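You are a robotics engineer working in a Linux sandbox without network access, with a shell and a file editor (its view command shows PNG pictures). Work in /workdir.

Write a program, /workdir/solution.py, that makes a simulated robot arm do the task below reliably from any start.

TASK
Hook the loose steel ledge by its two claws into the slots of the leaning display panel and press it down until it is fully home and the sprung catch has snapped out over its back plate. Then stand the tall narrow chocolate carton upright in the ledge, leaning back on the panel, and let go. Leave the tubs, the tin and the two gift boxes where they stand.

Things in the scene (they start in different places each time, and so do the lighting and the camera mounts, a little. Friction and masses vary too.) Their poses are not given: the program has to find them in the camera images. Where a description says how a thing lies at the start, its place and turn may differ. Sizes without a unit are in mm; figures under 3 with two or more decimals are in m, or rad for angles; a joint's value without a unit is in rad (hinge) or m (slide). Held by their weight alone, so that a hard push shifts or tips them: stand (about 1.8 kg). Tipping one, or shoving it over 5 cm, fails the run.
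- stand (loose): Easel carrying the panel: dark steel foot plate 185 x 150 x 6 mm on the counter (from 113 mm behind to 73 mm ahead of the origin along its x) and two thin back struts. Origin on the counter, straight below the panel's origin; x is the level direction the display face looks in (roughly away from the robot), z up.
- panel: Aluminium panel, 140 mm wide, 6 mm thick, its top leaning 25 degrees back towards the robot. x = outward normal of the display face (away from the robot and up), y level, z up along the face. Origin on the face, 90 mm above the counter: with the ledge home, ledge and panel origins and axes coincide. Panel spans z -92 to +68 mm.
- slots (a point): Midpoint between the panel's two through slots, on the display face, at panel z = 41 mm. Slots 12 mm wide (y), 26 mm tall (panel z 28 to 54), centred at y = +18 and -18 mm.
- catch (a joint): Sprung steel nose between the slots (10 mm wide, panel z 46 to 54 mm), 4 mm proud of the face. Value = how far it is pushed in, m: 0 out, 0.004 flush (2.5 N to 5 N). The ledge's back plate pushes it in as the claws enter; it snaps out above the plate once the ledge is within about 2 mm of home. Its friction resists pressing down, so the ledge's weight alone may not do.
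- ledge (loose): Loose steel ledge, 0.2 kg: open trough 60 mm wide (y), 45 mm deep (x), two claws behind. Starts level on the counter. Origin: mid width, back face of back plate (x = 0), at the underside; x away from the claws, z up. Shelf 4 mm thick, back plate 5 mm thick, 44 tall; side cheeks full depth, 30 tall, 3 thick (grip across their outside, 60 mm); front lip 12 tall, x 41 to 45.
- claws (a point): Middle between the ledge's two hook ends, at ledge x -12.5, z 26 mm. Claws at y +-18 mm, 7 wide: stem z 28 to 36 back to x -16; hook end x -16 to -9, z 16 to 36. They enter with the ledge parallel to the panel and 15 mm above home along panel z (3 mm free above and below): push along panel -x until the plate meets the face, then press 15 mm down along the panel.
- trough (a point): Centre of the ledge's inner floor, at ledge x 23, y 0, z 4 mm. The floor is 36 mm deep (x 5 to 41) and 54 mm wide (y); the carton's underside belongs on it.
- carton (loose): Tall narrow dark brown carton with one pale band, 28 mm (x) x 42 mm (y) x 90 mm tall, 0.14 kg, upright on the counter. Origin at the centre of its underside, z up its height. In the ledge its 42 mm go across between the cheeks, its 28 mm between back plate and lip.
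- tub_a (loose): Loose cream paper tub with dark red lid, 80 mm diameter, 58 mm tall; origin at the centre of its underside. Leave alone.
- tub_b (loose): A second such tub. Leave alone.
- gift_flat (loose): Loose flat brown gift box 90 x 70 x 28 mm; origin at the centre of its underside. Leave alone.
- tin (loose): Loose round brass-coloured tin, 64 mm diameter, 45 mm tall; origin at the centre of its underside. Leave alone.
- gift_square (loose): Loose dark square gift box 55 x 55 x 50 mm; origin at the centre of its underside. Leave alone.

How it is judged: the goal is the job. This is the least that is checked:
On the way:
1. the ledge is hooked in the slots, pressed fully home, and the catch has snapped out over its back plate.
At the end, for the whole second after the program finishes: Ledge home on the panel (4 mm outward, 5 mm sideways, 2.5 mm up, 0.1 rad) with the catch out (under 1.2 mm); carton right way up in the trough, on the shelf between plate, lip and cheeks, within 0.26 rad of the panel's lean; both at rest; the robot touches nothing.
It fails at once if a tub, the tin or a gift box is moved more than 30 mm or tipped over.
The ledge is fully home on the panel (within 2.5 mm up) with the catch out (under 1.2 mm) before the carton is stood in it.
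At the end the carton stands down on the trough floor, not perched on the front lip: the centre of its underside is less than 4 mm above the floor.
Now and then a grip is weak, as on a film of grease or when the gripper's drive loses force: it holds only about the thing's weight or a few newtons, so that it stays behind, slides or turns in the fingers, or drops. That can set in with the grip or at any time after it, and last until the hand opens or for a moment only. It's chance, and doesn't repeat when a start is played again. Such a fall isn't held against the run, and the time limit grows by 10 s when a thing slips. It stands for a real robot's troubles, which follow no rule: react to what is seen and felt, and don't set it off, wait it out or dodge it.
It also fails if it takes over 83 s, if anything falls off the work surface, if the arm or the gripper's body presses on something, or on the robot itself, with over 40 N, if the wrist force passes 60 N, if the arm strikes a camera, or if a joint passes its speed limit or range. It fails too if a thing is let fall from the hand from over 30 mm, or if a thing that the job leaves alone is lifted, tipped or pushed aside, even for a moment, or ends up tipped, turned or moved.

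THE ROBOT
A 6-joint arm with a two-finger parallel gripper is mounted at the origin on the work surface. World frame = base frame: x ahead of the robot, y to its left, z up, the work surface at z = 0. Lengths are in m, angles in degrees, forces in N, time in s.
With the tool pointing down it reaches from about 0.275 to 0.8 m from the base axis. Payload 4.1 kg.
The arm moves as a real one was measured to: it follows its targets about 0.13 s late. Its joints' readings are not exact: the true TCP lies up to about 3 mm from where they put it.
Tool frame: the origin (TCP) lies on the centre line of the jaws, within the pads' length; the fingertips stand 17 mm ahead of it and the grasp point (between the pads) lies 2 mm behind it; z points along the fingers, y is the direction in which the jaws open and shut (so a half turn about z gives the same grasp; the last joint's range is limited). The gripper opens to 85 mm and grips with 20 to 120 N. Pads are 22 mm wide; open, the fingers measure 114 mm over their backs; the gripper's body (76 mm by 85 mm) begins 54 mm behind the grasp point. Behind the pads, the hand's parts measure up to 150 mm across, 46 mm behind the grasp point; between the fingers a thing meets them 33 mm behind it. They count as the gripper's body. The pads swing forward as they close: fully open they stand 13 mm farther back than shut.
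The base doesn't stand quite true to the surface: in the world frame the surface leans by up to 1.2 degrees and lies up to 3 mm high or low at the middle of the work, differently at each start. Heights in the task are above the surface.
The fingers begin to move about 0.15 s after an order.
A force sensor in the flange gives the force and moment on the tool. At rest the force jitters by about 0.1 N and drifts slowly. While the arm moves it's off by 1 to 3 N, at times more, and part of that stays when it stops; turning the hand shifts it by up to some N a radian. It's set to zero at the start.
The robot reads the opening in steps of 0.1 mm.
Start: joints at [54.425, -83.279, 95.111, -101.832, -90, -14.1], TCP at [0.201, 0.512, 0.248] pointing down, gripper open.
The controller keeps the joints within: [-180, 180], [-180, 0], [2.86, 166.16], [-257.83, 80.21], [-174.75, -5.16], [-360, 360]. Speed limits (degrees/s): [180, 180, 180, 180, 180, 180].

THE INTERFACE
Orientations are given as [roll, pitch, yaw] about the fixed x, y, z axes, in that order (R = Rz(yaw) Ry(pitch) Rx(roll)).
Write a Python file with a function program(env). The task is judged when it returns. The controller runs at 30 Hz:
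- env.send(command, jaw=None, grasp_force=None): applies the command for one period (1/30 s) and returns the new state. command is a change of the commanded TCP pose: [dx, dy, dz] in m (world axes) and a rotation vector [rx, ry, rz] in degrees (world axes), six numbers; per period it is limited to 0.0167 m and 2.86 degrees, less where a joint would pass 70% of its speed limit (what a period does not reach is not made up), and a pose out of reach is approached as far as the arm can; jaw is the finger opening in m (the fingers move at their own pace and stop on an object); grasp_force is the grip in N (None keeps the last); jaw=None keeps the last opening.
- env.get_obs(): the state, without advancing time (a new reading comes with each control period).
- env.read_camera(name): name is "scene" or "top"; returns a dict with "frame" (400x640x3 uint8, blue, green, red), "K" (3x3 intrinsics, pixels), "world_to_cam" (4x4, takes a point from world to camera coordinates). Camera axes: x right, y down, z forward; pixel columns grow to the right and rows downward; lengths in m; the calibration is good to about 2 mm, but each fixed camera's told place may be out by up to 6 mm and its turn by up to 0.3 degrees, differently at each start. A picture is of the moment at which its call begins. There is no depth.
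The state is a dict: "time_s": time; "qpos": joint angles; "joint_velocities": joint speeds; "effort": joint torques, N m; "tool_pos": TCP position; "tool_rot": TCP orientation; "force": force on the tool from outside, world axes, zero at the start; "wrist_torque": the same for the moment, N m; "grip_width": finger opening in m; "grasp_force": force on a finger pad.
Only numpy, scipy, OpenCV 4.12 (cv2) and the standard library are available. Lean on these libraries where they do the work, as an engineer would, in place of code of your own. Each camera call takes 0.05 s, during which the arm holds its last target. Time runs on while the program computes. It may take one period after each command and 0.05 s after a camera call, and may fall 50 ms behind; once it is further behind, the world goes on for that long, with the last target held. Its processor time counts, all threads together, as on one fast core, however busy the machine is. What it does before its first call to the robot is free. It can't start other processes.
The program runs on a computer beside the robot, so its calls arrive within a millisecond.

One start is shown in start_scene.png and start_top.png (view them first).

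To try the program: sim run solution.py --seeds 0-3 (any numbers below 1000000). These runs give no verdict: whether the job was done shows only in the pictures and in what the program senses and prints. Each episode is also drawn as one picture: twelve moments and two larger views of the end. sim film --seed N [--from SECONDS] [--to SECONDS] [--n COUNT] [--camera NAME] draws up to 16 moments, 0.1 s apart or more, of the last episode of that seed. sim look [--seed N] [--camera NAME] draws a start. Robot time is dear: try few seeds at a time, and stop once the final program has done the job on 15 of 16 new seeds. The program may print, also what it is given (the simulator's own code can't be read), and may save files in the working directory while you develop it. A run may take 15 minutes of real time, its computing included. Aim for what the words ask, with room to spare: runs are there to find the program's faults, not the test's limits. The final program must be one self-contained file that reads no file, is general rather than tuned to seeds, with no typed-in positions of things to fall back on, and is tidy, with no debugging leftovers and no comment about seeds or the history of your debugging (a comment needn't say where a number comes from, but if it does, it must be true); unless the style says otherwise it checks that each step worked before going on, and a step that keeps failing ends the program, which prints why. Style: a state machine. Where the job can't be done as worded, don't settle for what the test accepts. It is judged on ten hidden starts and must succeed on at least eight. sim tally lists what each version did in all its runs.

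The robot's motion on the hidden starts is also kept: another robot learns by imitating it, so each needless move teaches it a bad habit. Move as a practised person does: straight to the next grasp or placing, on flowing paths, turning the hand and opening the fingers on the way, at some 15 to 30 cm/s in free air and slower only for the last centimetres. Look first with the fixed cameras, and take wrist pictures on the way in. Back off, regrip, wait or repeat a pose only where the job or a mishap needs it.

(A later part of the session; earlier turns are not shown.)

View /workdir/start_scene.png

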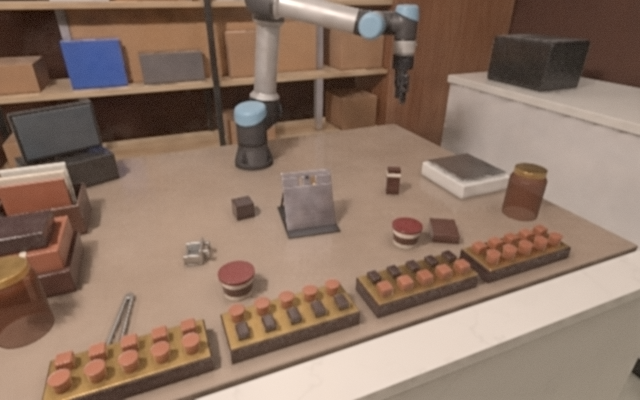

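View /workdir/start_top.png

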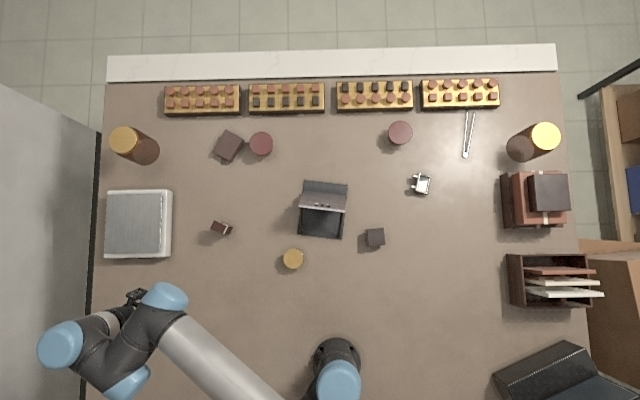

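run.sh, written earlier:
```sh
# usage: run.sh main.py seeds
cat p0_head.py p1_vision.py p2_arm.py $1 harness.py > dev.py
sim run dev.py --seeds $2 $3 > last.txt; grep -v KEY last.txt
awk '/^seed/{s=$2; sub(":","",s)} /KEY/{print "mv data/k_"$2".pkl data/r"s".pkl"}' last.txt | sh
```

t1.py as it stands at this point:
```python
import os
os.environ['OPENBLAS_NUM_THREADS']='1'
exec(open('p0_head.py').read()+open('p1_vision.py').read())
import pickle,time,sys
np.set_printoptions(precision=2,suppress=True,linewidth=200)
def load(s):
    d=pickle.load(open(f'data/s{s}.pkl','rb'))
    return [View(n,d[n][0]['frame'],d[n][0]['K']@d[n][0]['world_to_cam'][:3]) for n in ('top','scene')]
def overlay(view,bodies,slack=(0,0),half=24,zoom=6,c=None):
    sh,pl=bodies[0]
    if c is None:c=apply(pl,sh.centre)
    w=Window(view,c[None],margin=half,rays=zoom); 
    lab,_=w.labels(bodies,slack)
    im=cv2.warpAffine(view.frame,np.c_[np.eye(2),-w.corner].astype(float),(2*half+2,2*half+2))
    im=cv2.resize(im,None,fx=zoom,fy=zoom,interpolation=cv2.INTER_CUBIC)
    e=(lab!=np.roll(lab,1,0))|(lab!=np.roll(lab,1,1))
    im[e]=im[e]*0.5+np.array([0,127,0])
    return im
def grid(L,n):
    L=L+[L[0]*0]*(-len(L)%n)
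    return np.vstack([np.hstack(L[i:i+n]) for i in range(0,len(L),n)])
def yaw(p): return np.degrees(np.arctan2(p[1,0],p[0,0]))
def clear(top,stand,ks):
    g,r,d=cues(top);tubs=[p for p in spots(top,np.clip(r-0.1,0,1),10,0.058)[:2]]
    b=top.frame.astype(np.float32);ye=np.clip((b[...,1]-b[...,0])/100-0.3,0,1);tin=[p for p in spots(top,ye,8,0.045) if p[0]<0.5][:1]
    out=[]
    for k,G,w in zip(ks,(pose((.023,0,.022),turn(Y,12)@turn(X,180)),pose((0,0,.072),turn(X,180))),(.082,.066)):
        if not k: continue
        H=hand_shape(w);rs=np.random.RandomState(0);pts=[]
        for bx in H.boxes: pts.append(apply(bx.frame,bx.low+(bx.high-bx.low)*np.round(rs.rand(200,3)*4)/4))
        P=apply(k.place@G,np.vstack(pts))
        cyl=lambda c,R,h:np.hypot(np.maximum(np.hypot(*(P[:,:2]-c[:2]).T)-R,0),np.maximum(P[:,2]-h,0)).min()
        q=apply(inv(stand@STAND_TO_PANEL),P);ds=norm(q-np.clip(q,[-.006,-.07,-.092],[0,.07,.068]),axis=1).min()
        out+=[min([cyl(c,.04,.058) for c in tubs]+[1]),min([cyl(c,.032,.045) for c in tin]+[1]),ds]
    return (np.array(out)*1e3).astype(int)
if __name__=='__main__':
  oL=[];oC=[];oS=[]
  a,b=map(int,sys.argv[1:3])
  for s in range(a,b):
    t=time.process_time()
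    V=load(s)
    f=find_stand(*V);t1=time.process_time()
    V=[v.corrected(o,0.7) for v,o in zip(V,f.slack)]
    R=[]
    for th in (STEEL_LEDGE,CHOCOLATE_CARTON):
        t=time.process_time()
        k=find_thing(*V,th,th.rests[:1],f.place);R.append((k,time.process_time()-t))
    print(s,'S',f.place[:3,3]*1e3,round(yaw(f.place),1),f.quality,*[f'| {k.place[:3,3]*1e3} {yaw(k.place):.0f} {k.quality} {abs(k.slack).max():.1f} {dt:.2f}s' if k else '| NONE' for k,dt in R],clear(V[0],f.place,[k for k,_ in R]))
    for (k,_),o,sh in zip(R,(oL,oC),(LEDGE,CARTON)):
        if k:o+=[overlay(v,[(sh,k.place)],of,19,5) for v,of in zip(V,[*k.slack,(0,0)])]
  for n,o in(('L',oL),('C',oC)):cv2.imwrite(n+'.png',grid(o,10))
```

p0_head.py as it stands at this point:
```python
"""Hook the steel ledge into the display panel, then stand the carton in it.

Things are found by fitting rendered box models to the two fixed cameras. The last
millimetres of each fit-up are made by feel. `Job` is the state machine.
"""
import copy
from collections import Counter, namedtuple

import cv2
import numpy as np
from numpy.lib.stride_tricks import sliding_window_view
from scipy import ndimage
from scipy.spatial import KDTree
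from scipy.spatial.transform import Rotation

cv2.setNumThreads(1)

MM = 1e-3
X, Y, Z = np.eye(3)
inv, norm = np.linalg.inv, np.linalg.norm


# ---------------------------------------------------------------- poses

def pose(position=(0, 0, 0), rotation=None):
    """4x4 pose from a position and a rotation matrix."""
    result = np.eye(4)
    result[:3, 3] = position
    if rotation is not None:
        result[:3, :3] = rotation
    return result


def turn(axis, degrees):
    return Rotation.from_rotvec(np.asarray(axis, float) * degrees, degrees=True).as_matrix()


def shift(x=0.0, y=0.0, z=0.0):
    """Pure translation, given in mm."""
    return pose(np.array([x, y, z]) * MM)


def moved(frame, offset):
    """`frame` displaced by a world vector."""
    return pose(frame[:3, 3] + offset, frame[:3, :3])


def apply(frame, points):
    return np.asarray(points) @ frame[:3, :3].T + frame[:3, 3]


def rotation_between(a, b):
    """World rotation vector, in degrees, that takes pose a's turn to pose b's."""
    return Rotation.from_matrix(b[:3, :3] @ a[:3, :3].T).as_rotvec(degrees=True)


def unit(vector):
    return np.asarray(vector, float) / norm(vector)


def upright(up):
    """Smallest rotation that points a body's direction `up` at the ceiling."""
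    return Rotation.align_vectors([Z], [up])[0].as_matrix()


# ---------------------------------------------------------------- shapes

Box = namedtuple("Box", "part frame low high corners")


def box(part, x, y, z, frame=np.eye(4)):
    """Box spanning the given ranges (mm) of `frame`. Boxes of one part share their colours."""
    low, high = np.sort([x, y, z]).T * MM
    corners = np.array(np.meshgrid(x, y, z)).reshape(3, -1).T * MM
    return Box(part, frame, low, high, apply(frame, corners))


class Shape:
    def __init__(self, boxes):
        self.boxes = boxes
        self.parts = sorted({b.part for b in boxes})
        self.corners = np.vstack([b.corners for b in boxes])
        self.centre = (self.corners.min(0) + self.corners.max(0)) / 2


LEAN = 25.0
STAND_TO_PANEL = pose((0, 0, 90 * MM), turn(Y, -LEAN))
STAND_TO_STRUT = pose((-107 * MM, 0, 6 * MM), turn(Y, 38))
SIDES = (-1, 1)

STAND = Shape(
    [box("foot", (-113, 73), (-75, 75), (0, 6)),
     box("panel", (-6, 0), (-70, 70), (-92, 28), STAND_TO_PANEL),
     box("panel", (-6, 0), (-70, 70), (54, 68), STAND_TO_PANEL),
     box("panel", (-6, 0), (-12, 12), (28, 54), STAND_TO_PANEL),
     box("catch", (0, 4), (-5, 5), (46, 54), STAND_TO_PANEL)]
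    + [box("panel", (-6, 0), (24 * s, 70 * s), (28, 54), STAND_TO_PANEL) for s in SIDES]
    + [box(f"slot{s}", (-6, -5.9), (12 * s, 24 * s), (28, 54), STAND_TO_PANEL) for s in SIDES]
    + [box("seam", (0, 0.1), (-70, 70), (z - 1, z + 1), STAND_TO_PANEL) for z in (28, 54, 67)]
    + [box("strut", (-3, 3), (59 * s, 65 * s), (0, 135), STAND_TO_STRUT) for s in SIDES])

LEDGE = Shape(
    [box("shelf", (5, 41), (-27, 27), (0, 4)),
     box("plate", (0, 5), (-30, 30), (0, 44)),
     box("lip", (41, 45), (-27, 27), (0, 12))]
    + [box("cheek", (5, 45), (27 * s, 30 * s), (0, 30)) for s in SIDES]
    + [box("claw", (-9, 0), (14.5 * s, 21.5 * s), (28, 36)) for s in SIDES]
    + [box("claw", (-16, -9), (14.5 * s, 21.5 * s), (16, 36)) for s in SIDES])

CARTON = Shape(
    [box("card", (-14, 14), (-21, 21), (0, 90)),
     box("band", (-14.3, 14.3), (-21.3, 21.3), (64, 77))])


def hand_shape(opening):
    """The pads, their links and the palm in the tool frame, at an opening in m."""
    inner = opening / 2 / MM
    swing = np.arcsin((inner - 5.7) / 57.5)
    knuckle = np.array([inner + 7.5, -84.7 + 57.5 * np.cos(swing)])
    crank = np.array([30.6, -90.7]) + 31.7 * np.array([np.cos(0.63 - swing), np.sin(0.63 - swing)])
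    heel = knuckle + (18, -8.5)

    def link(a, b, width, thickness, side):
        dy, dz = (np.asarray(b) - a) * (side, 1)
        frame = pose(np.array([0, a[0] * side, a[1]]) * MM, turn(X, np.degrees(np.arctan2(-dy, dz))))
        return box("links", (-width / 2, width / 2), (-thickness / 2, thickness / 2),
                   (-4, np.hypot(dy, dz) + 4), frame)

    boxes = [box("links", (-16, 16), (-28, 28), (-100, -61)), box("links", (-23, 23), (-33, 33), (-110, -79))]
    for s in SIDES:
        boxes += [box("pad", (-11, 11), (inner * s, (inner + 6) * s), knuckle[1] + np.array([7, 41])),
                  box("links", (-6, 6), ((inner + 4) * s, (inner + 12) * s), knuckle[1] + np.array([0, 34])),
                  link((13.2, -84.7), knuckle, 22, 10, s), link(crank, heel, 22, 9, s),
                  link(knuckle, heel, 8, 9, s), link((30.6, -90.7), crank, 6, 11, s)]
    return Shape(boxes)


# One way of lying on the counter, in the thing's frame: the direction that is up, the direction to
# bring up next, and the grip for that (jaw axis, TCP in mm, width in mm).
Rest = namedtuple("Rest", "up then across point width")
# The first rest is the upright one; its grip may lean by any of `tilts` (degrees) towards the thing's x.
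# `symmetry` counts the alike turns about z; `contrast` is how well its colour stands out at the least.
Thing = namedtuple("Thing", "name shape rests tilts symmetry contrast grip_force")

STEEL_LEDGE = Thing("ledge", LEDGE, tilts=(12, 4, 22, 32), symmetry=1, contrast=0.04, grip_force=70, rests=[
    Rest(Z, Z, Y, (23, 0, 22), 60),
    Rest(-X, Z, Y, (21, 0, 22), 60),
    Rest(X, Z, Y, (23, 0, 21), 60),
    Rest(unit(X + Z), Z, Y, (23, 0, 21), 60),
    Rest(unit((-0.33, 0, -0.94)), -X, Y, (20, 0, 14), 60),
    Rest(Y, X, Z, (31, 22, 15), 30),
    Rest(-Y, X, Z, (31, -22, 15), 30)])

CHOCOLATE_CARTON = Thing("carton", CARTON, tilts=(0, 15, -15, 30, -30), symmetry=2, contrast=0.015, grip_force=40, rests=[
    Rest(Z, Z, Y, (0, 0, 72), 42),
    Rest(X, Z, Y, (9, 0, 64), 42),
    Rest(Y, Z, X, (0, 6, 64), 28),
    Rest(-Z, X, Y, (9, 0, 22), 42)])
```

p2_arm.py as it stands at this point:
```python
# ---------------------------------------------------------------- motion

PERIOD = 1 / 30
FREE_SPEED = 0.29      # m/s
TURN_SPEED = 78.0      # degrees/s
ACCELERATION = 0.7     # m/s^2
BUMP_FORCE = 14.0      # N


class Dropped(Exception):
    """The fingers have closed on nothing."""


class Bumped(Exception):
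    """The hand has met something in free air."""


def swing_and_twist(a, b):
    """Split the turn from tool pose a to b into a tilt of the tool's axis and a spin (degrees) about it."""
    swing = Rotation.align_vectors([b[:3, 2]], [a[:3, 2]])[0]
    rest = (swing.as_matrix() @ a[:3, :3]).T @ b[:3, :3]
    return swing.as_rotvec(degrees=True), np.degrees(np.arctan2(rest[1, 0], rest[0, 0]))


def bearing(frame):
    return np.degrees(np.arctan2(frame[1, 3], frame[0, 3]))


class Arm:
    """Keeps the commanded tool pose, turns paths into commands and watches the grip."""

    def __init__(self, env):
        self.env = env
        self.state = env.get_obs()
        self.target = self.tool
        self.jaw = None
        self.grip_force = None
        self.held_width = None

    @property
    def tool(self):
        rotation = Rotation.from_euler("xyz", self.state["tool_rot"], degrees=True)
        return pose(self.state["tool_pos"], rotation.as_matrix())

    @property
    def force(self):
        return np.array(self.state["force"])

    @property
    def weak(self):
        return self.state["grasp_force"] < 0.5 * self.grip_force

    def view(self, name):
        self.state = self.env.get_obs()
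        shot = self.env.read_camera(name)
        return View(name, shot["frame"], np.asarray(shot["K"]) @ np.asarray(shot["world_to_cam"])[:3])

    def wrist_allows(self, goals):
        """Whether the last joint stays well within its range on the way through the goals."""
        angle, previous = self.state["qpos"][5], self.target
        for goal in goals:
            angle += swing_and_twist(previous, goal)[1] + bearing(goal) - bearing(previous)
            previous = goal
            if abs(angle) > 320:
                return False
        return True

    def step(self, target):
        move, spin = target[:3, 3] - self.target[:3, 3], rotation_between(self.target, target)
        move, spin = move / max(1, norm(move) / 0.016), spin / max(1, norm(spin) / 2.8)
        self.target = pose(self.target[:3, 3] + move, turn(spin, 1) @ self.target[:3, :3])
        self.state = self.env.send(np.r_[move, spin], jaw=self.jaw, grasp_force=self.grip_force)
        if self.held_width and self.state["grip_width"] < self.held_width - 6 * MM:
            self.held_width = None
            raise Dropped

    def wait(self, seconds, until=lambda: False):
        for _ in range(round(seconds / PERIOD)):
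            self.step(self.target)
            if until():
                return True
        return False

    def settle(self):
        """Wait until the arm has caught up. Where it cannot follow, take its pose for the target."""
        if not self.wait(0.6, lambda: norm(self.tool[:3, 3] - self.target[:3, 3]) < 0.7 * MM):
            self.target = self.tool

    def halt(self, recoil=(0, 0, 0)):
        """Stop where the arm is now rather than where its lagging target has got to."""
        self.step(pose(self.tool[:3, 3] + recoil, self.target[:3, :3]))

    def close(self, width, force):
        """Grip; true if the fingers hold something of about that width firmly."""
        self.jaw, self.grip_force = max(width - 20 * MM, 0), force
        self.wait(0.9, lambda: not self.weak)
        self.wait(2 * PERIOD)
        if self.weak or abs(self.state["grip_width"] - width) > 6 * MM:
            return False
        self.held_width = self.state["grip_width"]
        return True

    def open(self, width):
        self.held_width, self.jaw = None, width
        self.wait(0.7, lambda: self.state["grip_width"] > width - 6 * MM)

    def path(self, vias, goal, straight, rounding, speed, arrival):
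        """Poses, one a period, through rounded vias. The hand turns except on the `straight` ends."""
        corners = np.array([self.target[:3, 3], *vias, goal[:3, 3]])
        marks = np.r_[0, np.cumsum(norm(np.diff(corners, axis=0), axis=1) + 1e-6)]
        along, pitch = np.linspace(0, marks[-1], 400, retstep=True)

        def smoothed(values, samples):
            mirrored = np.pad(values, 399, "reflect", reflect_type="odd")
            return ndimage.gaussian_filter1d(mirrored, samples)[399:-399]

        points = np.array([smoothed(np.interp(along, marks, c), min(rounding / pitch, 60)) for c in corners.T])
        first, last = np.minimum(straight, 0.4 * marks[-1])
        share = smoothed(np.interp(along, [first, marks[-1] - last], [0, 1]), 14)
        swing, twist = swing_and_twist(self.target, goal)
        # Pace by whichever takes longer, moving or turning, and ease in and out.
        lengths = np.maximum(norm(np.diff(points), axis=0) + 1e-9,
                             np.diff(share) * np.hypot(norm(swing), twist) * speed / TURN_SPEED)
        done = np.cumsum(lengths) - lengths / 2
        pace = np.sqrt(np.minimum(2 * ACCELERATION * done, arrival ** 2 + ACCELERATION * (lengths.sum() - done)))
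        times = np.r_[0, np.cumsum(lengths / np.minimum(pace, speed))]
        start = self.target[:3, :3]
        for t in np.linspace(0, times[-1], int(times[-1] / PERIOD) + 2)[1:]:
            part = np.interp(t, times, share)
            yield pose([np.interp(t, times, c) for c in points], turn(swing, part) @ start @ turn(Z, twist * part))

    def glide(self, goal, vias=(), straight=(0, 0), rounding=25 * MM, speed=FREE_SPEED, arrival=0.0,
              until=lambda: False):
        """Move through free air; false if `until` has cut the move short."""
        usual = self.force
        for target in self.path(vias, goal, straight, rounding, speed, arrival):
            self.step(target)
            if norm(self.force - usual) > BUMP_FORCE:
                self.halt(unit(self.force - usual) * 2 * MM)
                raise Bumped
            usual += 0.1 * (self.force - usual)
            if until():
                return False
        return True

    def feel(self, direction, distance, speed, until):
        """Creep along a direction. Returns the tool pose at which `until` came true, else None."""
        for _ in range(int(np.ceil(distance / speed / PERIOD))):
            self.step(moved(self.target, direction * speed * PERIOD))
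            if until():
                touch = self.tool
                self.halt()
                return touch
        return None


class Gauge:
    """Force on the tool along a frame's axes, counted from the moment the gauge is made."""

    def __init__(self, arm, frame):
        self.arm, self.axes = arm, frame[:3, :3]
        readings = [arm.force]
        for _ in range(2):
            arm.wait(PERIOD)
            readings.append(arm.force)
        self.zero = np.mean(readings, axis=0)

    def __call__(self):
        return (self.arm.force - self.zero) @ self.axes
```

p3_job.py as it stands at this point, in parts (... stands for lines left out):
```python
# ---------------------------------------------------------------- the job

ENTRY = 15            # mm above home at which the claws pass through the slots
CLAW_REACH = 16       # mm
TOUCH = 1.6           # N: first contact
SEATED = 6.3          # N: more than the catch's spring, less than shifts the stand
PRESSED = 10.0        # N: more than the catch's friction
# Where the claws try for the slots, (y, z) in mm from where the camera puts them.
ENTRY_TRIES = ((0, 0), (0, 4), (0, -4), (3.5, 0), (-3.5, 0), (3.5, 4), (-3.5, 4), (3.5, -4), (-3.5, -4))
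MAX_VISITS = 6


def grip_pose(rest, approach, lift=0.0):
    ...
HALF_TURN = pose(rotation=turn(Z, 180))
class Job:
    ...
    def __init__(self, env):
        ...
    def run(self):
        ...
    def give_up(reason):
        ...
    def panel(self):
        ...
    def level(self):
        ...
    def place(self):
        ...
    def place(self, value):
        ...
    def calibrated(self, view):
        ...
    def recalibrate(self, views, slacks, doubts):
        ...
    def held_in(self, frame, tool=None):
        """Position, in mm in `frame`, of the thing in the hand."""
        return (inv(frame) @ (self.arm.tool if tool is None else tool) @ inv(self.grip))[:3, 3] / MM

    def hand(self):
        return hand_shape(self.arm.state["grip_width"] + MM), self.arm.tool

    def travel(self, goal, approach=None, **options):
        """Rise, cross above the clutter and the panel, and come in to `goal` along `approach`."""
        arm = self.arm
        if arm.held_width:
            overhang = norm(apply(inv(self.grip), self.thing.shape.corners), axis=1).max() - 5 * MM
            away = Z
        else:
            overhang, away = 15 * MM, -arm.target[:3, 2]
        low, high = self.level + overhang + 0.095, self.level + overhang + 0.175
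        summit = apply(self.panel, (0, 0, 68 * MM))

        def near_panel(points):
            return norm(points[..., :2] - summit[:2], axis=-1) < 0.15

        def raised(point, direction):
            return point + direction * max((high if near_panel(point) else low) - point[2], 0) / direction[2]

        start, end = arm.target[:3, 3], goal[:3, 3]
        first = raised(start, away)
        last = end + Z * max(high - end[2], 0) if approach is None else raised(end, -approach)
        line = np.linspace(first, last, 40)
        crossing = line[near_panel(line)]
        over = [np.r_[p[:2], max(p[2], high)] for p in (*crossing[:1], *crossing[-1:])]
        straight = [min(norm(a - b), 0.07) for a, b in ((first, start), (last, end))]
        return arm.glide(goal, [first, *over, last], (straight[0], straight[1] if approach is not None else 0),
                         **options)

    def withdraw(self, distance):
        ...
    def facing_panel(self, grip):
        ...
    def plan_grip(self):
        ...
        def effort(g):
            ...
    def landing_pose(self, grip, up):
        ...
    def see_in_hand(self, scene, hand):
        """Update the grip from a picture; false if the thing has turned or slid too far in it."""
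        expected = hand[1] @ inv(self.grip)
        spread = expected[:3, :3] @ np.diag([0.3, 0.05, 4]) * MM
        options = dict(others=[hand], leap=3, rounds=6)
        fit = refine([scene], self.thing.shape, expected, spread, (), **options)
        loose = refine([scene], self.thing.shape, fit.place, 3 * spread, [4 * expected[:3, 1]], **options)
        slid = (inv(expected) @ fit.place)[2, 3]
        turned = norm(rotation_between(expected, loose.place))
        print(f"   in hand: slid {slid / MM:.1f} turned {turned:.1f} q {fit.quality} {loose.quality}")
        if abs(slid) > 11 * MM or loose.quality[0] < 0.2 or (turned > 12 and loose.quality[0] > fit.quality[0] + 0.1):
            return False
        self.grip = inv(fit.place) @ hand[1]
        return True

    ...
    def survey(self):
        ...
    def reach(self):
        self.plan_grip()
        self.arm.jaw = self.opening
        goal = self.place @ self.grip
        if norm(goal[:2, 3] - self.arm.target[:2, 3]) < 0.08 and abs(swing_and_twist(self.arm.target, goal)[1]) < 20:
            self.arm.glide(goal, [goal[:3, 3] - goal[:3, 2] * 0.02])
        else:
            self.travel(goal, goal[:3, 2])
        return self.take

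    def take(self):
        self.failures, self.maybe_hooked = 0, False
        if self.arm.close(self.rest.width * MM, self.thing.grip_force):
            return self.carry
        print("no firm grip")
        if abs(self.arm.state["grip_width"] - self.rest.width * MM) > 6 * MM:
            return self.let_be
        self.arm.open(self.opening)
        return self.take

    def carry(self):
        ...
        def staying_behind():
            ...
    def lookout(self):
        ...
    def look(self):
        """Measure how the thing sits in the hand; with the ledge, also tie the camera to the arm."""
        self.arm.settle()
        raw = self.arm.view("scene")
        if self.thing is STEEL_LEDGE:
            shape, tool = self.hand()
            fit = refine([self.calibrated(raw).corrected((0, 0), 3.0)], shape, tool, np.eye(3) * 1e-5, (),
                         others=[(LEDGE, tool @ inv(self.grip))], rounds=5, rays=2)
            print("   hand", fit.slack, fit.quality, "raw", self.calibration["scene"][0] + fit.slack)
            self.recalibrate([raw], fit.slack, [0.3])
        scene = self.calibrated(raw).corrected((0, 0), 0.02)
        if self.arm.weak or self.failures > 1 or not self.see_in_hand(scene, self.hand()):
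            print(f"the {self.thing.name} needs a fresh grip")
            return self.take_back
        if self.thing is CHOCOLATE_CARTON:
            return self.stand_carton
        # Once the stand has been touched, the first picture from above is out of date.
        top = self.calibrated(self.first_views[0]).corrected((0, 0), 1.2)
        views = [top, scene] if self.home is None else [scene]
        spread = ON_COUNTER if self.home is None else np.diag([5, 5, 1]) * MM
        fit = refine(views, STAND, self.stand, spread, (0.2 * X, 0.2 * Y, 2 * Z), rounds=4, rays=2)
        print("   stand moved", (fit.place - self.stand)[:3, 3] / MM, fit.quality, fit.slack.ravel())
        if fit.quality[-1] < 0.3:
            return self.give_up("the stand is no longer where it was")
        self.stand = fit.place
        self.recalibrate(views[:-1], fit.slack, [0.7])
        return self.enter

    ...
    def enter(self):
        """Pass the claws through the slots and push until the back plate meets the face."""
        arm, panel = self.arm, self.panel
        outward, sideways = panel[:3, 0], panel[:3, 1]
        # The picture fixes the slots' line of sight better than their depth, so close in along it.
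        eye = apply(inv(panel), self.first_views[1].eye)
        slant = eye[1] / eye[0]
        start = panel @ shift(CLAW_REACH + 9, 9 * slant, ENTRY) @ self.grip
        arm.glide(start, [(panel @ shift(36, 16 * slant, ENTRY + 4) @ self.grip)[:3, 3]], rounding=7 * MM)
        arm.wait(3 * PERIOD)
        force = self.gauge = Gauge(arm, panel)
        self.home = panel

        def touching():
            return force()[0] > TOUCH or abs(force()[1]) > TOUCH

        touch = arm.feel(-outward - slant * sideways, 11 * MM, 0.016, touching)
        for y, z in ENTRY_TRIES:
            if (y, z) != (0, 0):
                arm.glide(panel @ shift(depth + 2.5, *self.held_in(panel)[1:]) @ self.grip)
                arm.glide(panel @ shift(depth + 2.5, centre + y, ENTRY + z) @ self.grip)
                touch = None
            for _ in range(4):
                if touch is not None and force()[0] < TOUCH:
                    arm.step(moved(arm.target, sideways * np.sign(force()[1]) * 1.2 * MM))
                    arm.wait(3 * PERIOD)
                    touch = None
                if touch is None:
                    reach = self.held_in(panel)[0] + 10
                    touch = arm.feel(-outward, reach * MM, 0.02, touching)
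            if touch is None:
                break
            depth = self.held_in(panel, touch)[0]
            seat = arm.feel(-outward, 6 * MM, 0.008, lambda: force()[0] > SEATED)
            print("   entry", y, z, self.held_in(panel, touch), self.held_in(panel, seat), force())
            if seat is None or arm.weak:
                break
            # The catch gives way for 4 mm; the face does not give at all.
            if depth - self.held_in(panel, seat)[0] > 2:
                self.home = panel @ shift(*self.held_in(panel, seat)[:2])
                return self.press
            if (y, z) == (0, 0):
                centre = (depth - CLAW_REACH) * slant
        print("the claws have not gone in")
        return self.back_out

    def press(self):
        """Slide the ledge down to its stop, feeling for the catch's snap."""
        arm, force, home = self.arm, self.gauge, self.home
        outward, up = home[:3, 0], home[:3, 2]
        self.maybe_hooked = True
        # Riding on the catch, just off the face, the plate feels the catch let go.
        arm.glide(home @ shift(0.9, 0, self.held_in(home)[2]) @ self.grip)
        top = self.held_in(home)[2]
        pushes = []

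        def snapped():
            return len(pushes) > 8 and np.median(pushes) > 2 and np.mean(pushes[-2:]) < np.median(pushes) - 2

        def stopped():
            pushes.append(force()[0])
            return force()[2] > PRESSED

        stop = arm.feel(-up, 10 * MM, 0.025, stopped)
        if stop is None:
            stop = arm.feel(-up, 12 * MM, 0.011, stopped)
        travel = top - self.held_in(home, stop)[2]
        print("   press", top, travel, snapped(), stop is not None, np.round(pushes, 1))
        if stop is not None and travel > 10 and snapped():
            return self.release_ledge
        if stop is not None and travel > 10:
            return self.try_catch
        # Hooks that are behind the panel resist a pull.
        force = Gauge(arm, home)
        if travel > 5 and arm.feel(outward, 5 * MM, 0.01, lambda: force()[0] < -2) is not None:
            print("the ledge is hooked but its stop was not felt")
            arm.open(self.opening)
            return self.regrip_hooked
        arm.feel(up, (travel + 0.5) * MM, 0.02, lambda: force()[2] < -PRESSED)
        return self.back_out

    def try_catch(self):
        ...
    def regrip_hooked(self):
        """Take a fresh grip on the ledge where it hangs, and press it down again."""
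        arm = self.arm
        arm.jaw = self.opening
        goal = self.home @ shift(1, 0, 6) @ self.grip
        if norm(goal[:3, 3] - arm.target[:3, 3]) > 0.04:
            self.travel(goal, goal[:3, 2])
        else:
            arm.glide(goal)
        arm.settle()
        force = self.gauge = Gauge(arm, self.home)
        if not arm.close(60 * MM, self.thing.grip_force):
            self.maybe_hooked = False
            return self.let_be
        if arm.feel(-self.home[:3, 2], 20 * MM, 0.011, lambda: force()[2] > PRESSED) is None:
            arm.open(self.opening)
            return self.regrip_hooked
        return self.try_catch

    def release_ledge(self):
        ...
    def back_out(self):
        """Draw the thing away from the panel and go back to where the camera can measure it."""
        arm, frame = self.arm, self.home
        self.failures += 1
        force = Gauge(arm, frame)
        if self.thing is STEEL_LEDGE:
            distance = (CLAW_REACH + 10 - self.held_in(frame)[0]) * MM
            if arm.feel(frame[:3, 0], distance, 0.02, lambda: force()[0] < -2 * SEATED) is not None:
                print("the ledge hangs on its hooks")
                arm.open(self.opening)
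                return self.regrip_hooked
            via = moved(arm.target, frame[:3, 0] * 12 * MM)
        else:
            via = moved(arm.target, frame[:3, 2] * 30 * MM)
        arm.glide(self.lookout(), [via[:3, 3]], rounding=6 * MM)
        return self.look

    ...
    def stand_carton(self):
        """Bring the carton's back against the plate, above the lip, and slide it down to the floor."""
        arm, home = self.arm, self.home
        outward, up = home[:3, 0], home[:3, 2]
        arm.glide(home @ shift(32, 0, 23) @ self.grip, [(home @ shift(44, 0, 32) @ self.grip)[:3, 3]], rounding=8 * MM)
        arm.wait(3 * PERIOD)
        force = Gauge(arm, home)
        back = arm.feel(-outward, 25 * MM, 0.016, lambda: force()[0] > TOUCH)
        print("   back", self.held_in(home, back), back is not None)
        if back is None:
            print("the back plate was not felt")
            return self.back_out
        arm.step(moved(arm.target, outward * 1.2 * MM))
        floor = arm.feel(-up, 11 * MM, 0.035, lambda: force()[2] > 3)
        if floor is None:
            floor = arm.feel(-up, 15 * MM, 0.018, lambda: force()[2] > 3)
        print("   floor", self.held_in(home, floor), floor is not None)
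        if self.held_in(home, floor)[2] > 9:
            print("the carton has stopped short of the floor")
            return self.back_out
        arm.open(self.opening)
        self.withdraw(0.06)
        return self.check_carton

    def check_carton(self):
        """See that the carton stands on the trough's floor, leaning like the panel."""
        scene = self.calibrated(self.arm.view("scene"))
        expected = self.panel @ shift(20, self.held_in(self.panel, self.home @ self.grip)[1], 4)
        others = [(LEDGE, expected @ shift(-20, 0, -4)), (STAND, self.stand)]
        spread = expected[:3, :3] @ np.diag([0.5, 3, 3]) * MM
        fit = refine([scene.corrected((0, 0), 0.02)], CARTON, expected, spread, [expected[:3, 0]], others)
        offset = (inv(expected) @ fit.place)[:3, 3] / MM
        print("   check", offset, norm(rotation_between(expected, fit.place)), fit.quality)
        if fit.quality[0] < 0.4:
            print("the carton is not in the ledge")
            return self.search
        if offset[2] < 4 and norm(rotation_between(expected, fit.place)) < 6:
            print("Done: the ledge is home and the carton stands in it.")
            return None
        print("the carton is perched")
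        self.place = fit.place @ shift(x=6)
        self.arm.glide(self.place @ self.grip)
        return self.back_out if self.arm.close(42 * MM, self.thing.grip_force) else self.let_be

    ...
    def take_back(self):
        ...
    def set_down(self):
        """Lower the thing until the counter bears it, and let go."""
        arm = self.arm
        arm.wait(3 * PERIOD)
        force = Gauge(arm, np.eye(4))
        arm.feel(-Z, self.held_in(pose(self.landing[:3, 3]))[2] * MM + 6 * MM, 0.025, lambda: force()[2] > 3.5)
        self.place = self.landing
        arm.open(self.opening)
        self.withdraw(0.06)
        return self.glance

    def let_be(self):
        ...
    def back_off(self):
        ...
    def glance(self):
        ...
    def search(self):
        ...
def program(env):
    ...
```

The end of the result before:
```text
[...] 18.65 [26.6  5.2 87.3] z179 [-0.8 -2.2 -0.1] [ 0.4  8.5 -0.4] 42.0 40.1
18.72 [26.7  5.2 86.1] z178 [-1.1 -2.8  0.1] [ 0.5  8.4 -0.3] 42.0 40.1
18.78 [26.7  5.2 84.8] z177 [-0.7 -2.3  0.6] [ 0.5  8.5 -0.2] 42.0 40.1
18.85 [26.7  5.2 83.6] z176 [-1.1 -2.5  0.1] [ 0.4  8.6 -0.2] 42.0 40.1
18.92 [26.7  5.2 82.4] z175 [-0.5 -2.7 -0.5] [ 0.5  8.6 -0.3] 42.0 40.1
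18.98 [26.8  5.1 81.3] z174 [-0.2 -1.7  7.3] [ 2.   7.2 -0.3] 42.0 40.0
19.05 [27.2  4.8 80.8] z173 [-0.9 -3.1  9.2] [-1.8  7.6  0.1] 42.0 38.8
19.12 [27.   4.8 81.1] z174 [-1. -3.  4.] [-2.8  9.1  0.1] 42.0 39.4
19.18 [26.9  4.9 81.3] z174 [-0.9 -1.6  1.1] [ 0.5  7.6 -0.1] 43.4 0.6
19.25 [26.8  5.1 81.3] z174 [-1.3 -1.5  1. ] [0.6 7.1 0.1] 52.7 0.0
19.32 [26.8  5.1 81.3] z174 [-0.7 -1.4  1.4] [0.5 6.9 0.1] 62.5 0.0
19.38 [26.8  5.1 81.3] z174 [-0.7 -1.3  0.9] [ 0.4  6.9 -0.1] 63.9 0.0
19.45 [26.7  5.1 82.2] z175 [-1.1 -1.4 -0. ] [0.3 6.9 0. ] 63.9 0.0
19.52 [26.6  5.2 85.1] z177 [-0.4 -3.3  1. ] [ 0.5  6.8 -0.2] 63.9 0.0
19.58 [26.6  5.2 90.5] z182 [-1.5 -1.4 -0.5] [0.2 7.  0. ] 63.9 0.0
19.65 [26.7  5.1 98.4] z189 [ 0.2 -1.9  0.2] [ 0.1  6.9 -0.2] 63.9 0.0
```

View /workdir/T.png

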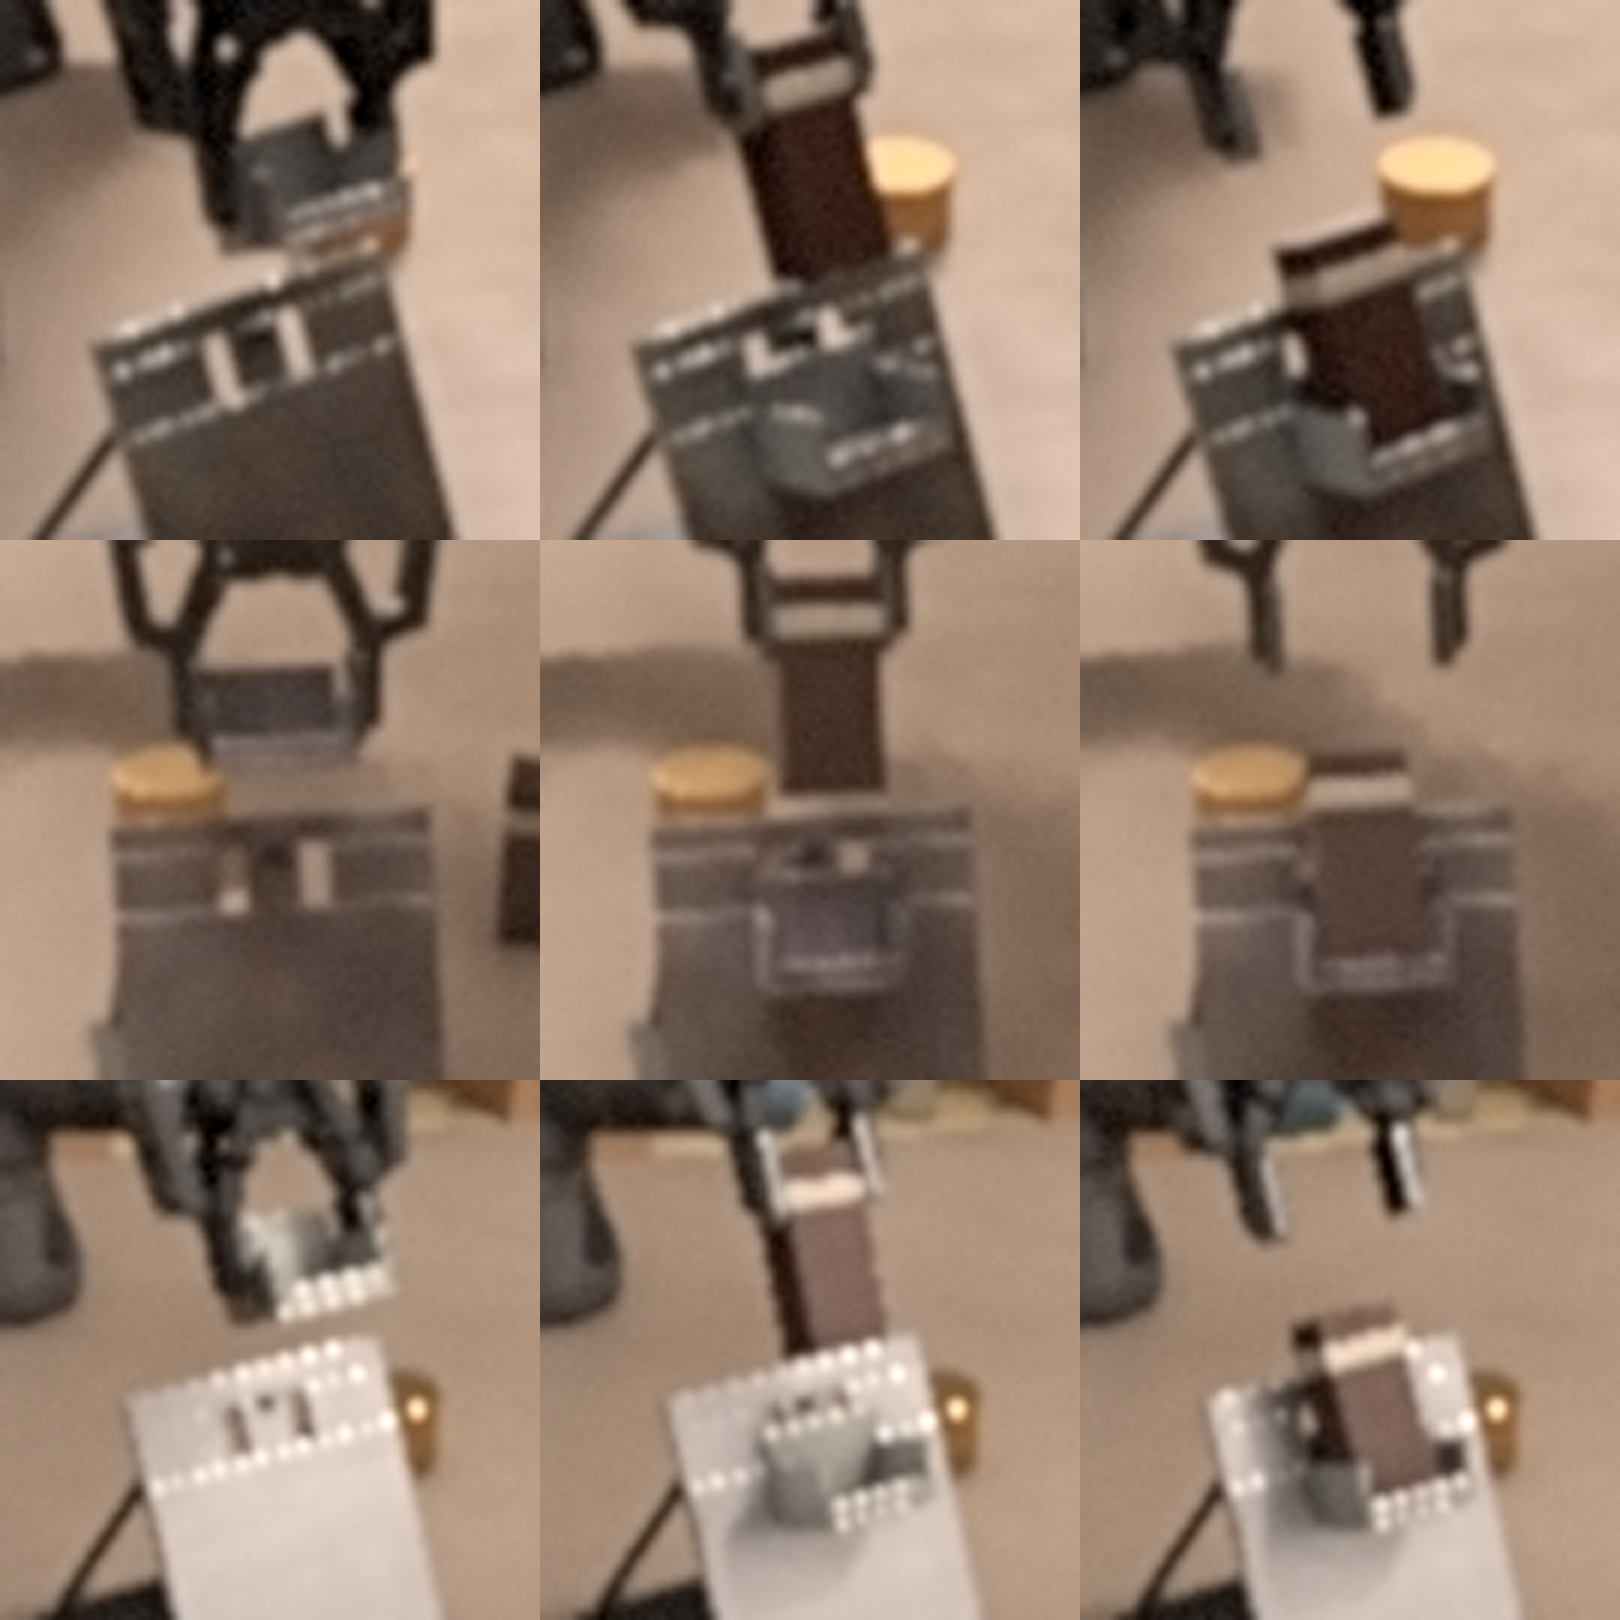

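```bash
cd /workdir; python3 - <<'E'
def sub(s,a,b):
    assert a in s,a
    return s.replace(a,b)
s=open('p0_head.py').read()
s=sub(s,"Rest(Z, Z, Y, (23, 0, 22), 60)","Rest(Z, Z, Y, (23, 0, 23.5), 60)")
s=sub(s,"-84.7 + 57.5","-83.2 + 57.5");s=sub(s,"(13.2, -84.7)","(13.2, -83.2)");s=s.replace("-90.7","-89.2");s=sub(s,"(-100, -61)","(-100, -59.5)");s=sub(s,"(-110, -79)","(-110, -77.5)")
open('p0_head.py','w').write(s)
s=open('p2_arm.py').read()
a=s.index('class Gauge')
s=s[:a]+'''class Gauge:
    """Force at a point of the tool, along a frame's axes, counted from when the gauge is made.

    The wrist's force reading wanders by a newton or more in motion while its moment reading stays
    steady, so the force is taken from the moment in all directions but that of the lever.
    """

    def __init__(self, arm, frame, point=(0, 0, 0)):
        self.arm, self.axes = arm, frame[:3, :3]
        self.lever = arm.target[:3, :3] @ (np.asarray(point) + SENSOR_TO_TCP * Z)
        readings = []
        for _ in range(3):
            arm.wait(PERIOD)
            readings.append(self.read())
        self.zero = np.mean(readings, axis=0)

    def read(self):
        lever = self.lever
        return (lever * (lever @ self.arm.force) + np.cross(self.arm.state["wrist_torque"], lever)) / (lever @ lever)

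    def __call__(self):
        return (self.read() - self.zero) @ self.axes


'''
s=sub(s,"BUMP_FORCE = 14.0      # N\n","BUMP_FORCE = 14.0      # N\nSENSOR_TO_TCP = 0.26   # m\n")
s=sub(s,'''              until=lambda: False):
        """Move through free air; false if `until` has cut the move short."""
        usual = self.force
        for target in self.path(vias, goal, straight, rounding, speed, arrival):
''','''              jaw=None, until=lambda: False):
        """Move through free air, setting the jaw once clear; false if `until` has cut the move short."""
        usual, start = self.force, self.tool[:3, 3]
        for target in self.path(vias, goal, straight, rounding, speed, arrival):
            if jaw is not None and norm(self.tool[:3, 3] - start) > 0.05:
                self.jaw = jaw
''')
open('p2_arm.py','w').write(s)
s=open('p3_job.py').read()
s=sub(s,"TOUCH = 1.6 ","TOUCH = 1.2 ")
s=sub(s,'''        self.arm.jaw = self.opening
        goal = self.place @ self.grip
''','''        goal = self.place @ self.grip
''')
s=sub(s,'''            self.arm.glide(goal, [goal''','''            self.arm.open(self.opening)
            self.arm.glide(goal, [goal''')
s=sub(s,'''            self.travel(goal, goal[:3, 2])
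        return self.take''','''            self.travel(goal, goal[:3, 2], jaw=self.opening)
        return self.take''')
s=sub(s,'''    def travel(self''','''    def gauge_at(self, frame, point):
        """A fresh gauge for contacts at a point (mm) of the thing in the hand."""
        return Gauge(self.arm, frame, apply(inv(self.grip), np.array(point) * MM))

    def travel(self''')
s=sub(s,"np.diag([0.3, 0.05, 4])","np.diag([1, 0.05, 4])")
a=s.index("        arm.wait(3 * PERIOD)\n        force = self.gauge = Gauge(arm, panel)");b=s.index("    def press(self)")
s=s[:a]+'''        arm.wait(2 * PERIOD)
        force = self.gauge = self.gauge_at(panel, CLAWS)
        self.home = panel
        arm.feel(-outward - slant * sideways, 10 * MM, 0.02, lambda: norm(force()[:2]) > TOUCH)
        face = None
        for y, z in ENTRY_TRIES:
            if face is not None:
                arm.glide(panel @ shift(face + 2.5, *self.held_in(panel)[1:]) @ self.grip)
                arm.glide(panel @ shift(face + 2.5, (face - CLAW_REACH) * slant + y, ENTRY + z) @ self.grip)
            touch = self.push_in()
            seat = touch is not None and arm.feel(-outward, 6 * MM, 0.009, lambda: force()[0] > SEATED)
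            print("   entry", y, z, self.held_in(panel, touch), self.held_in(panel), force())
            if seat is None or touch is None or arm.weak:
                break
            face, depth = self.held_in(panel, touch)[0], self.held_in(panel, seat)[0]
            # The catch gives way for 4 mm; the face does not give at all.
            if face - depth > 2:
                self.home = panel @ shift(*self.held_in(panel, seat)[:2])
                return self.press
        print("the claws have not gone in")
        return self.back_out

    def push_in(self):
        """Move towards the face, yielding to the slots' sides. Returns the tool pose at the first touch."""
        arm, force, panel = self.arm, self.gauge, self.panel
        for _ in range(4):
            if abs(force()[1]) > max(TOUCH / 2, 0.5 * force()[0]):
                print("   side", self.held_in(panel), force())
                arm.step(moved(arm.target, panel[:3, 1] * np.sign(force()[1]) * 1.5 * MM))
                arm.wait(5 * PERIOD)
            elif force()[0] > TOUCH / 2:
                return arm.tool
            elif arm.feel(-panel[:3, 0], self.held_in(panel)[0] * MM + 12 * MM, 0.02,
                          lambda: norm(force()[:2]) > TOUCH) is None:
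                break
        return None

'''+s[b:]
s=sub(s,"CLAW_REACH = 16       # mm\n","CLAW_REACH = 16       # mm\nCLAWS = (-8, 0, 30)   # mm: about where the ledge meets the panel\n")
s=sub(s,"        force = Gauge(arm, home)\n        if travel > 5","        force = self.gauge_at(home, CLAWS)\n        if travel > 5")
s=sub(s,"self.gauge = Gauge(arm, self.home)","self.gauge = self.gauge_at(self.home, CLAWS)")
s=sub(s,"        force = Gauge(arm, frame)\n        if self.thing is STEEL_LEDGE:\n","        if self.thing is STEEL_LEDGE:\n            force = self.gauge_at(frame, CLAWS)\n")
s=sub(s,'''        arm.wait(3 * PERIOD)
        force = Gauge(arm, home)
        back = arm.feel(-outward, 25 * MM, 0.016, lambda: force()[0] > TOUCH)''','''        arm.wait(2 * PERIOD)
        force = self.gauge_at(home, (-14, 0, 10))
        back = arm.feel(-outward, 25 * MM, 0.02, lambda: force()[0] > TOUCH)''')
s=sub(s,"force()[2] > 3)","force()[2] > 3.5)")
s=sub(s,"floor)[2] > 9:","floor)[2] > 8.5:");s=sub(s,"offset[2] < 4 ","offset[2] < 3 ")
s=sub(s,'''        arm.jaw = self.opening
        goal = self.home''','''        goal = self.home''')
s=sub(s,'''            self.travel(goal, goal[:3, 2])
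        else:''','''            self.travel(goal, goal[:3, 2], jaw=self.opening)
        else:''')
open('p3_job.py','w').write(s)
E
time sh run.sh p3_job.py 1,4,47,53
```

```text
seed 1: ran (21.69 s, 0.51 s of it while the program computed)
  peaks (forces smoothed over 0.04 s; joint_speed as a share of its limit): {'wrist_N': 14.6, 'joint_speed': 0.34}
  printed:
      0.0 s  survey (ledge)
      0.1 s  reach (ledge)
      4.6 s  take (ledge)
      5.0 s  carry (ledge)
      7.2 s  look (ledge)
       hand [[-0.12  0.11]] [0.5] raw [[-1.24  1.67]]
       in hand: slid 2.0 turned 3.0 q [0.55] [0.54]
       stand moved [-0.11  0.04  0.06] [0.84 0.81] [ 0.01 -0.01  0.   -0.  ]
      7.4 s  enter (ledge)
       entry 0 0 [ 3.41  0.65 14.89] [ 0.52  0.64 14.89] [ 9.83 -1.57 -4.35]
     10.3 s  press (ledge)
       press 14.845885586915474 15.178651252802839 True True [ 4.4  4.6  4.5  4.3  4.2  3.9  3.9  3.7  4.1  4.   3.9  3.9  4.2  4.   4.1  4.   3.9  4.1  3.9  4.   3.9  3.9  3.6 -0.   0.4  0.2  0.3  0.2 -1.5 -3.2]
     11.4 s  release_ledge (ledge)
     11.6 s  reach (carton)
     14.1 s  take (carton)
     14.4 s  carry (carton)
     16.8 s  look (carton)
       in hand: slid -1.6 turned 0.9 q [0.57] [0.58]
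     17.0 s  stand_carton (carton)
       back [27.5   0.05 22.85] True
       floor [28.54  0.1   3.52] True
     20.3 s  check_carton (carton)
       check [ 0.1   5.82 -1.31] 0.6209650673068938 [0.72]
    Done: the ledge is home and the carton stands in it.
seed 4: ran (20.49 s, 0.44 s of it while the program computed)
  peaks (forces smoothed over 0.04 s; joint_speed as a share of its limit): {'wrist_N': 14.4, 'joint_speed': 0.33}
  printed:
      0.0 s  survey (ledge)
      0.1 s  reach (ledge)
      4.3 s  take (ledge)
      4.7 s  carry (ledge)
      7.0 s  look (ledge)
       hand [[-1.76 -1.01]] [0.72] raw [[-1.65 -1.86]]
       in hand: slid 0.1 turned 5.5 q [0.65] [0.8]
       stand moved [ 3.15  3.98 -1.87] [0.87 0.71] [1.18 0.85 0.   0.  ]
      7.1 s  enter (ledge)
       entry 0 0 [ 7.34  0.12 14.89] [ 4.22  0.1  14.9 ] [ 9.71  0.99 -4.53]
      9.8 s  press (ledge)
       press 14.8681718321808 15.249834913829217 True True [ 4.4  4.5  4.3  3.9  3.9  4.   4.   4.   4.   3.9  4.1  3.7  3.6  3.7  3.8  4.   4.1  3.9  3.7  3.9  3.8  3.7  3.7 -0.2 -0.1 -0.2  0.1  0.3 -1.  -2.9]
     11.0 s  release_ledge (ledge)
     11.2 s  reach (carton)
     13.1 s  take (carton)
     13.5 s  carry (carton)
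     15.3 s  look (carton)
       in hand: slid 1.1 turned 7.5 q [0.84] [0.87]
     15.4 s  stand_carton (carton)
       back [20.24  0.   22.9 ] True
       floor [21.27 -0.01  3.59] True
     19.1 s  check_carton (carton)
       check [ 0.01  2.76 -0.28] 0.8007333108938741 [0.83]
    Done: the ledge is home and the carton stands in it.
seed 47: ran (23.66 s, 0.51 s of it while the program computed)
  peaks (forces smoothed over 0.04 s; joint_speed as a share of its limit): {'wrist_N': 16.78, 'joint_speed': 0.49}
  printed:
      0.0 s  survey (ledge)
      0.1 s  reach (ledge)
      4.3 s  take (ledge)
      4.7 s  carry (ledge)
      7.4 s  look (ledge)
       hand [[-0.17  0.91]] [0.62] raw [[-2.06  0.95]]
       in hand: slid 3.7 turned 4.7 q [0.54] [0.57]
       stand moved [-1.29  0.79  2.05] [0.77 0.55] [ 0.26 -0.3   0.   -0.  ]
      7.5 s  enter (ledge)
       entry 0 0 [-2.    0.11 14.91] [-4.91  0.09 14.92] [ 9.47  0.82 -4.56]
     10.6 s  press (ledge)
       press 14.884605071139323 14.99178584808427 True True [ 4.6  4.3  4.2  4.3  4.3  4.3  4.   4.   3.9  3.9  3.8  4.   3.8  3.8  3.7  3.5  3.6  3.6  3.6  3.8  3.8  3.5 -0.2 -0.3 -0.2 -0.1 -0.1 -0.1 -2.7]
     11.7 s  release_ledge (ledge)
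     11.9 s  reach (carton)
     15.2 s  take (carton)
     15.5 s  carry (carton)
     18.6 s  look (carton)
       in hand: slid -2.2 turned 1.5 q [0.88] [0.88]
     18.7 s  stand_carton (carton)
       back [23.04  0.02 22.95] True
       floor [24.1   0.01  1.36] True
     22.3 s  check_carton (carton)
       check [-0.   -0.57 -1.33] 0.35954568429424516 [0.7]
    Done: the ledge is home and the carton stands in it.
seed 53: ran (32.67 s, 0.57 s of it while the program computed)
  peaks (forces smoothed over 0.04 s; joint_speed as a share of its limit): {'wrist_N': 28.7, 'joint_speed': 0.46}
  printed:
      0.0 s  survey (ledge)
      0.1 s  reach (ledge)
      2.7 s  take (ledge)
      3.1 s  carry (ledge)
      5.5 s  look (ledge)
       hand [[-0.98 -0.07]] [0.22] raw [[ 0.63 -0.48]]
       in hand: slid 2.5 turned 1.7 q [0.28] [0.22]
       stand moved [ 0.92  2.91 -0.21] [0.68 0.67] [0.84 0.25 0.   0.  ]
      5.6 s  enter (ledge)
       entry 0 0 [16.1  -0.08 14.97] [11.56 -0.44 15.11] [3.13 0.28 7.02]
    the claws have not gone in
      8.0 s  back_out (ledge)
      9.7 s  look (ledge)
       hand [[-0.    0.14]] [0.22] raw [[ 0.62 -0.35]]
       in hand: slid 11.3 turned 2.6 q [0.26] [0.3]
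    the ledge needs a fresh grip
      9.8 s  take_back (ledge)
     12.0 s  set_down (ledge)
     14.8 s  glance (ledge)
       glance [ 3.23  2.01 -0.01] [ 0.    0.   -1.12] [0.7]
     14.8 s  reach (ledge)
     15.6 s  take (ledge)
     16.0 s  carry (ledge)
     18.4 s  look (ledge)
       hand [[-0.02 -0.1 ]] [0.22] raw [[ 0.6  -0.45]]
       in hand: slid 2.9 turned 1.7 q [0.25] [0.3]
       stand moved [-2.05  0.39 -0.29] [0.69] [ 0. -0.]
     18.5 s  enter (ledge)
       entry 0 0 [18.43 -1.16 15.06] [18.49 -1.15 15.13] [ 6.2  -2.06 -1.03]
       entry 0 4 [ 5.98 -1.08 18.92] [ 3.07 -1.09 18.93] [ 8.54 -0.61 -2.76]
     22.0 s  press (ledge)
       press 18.92996934697245 15.282628624182125 True True [ 4.5  4.5  4.5  4.4  4.1  4.4  4.1  3.9  4.   4.   4.2  4.1  4.1  3.9  3.9  4.   4.   4.   3.8  3.8  3.9  3.5 -0.1 -0.4 -0.2 -0.1  0.2  0.1 -1.4 -2.7]
     23.1 s  release_ledge (ledge)
     23.4 s  reach (carton)
     25.3 s  take (carton)
     25.7 s  carry (carton)
     27.6 s  look (carton)
       in hand: slid 1.3 turned 3.6 q [0.77] [0.78]
     27.7 s  stand_carton (carton)
       back [24.27  0.06 22.92] True
       floor [25.34  0.09  3.08] True
     31.3 s  check_carton (carton)
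       check [ 0.07  5.53 -1.03] 0.713742174022333 [0.79]
    Done: the ledge is home and the carton stands in it.
seed 1 drawn, picture: /workdir/pics/film_87_1.png
seed 4 drawn, picture: /workdir/pics/film_87_4.png
seed 47 drawn, picture: /workdir/pics/film_87_47.png
seed 53 drawn, picture: /workdir/pics/film_87_53.png
4 run

real	0m32.588s
user	0m0.035s
sys	0m0.030s
```

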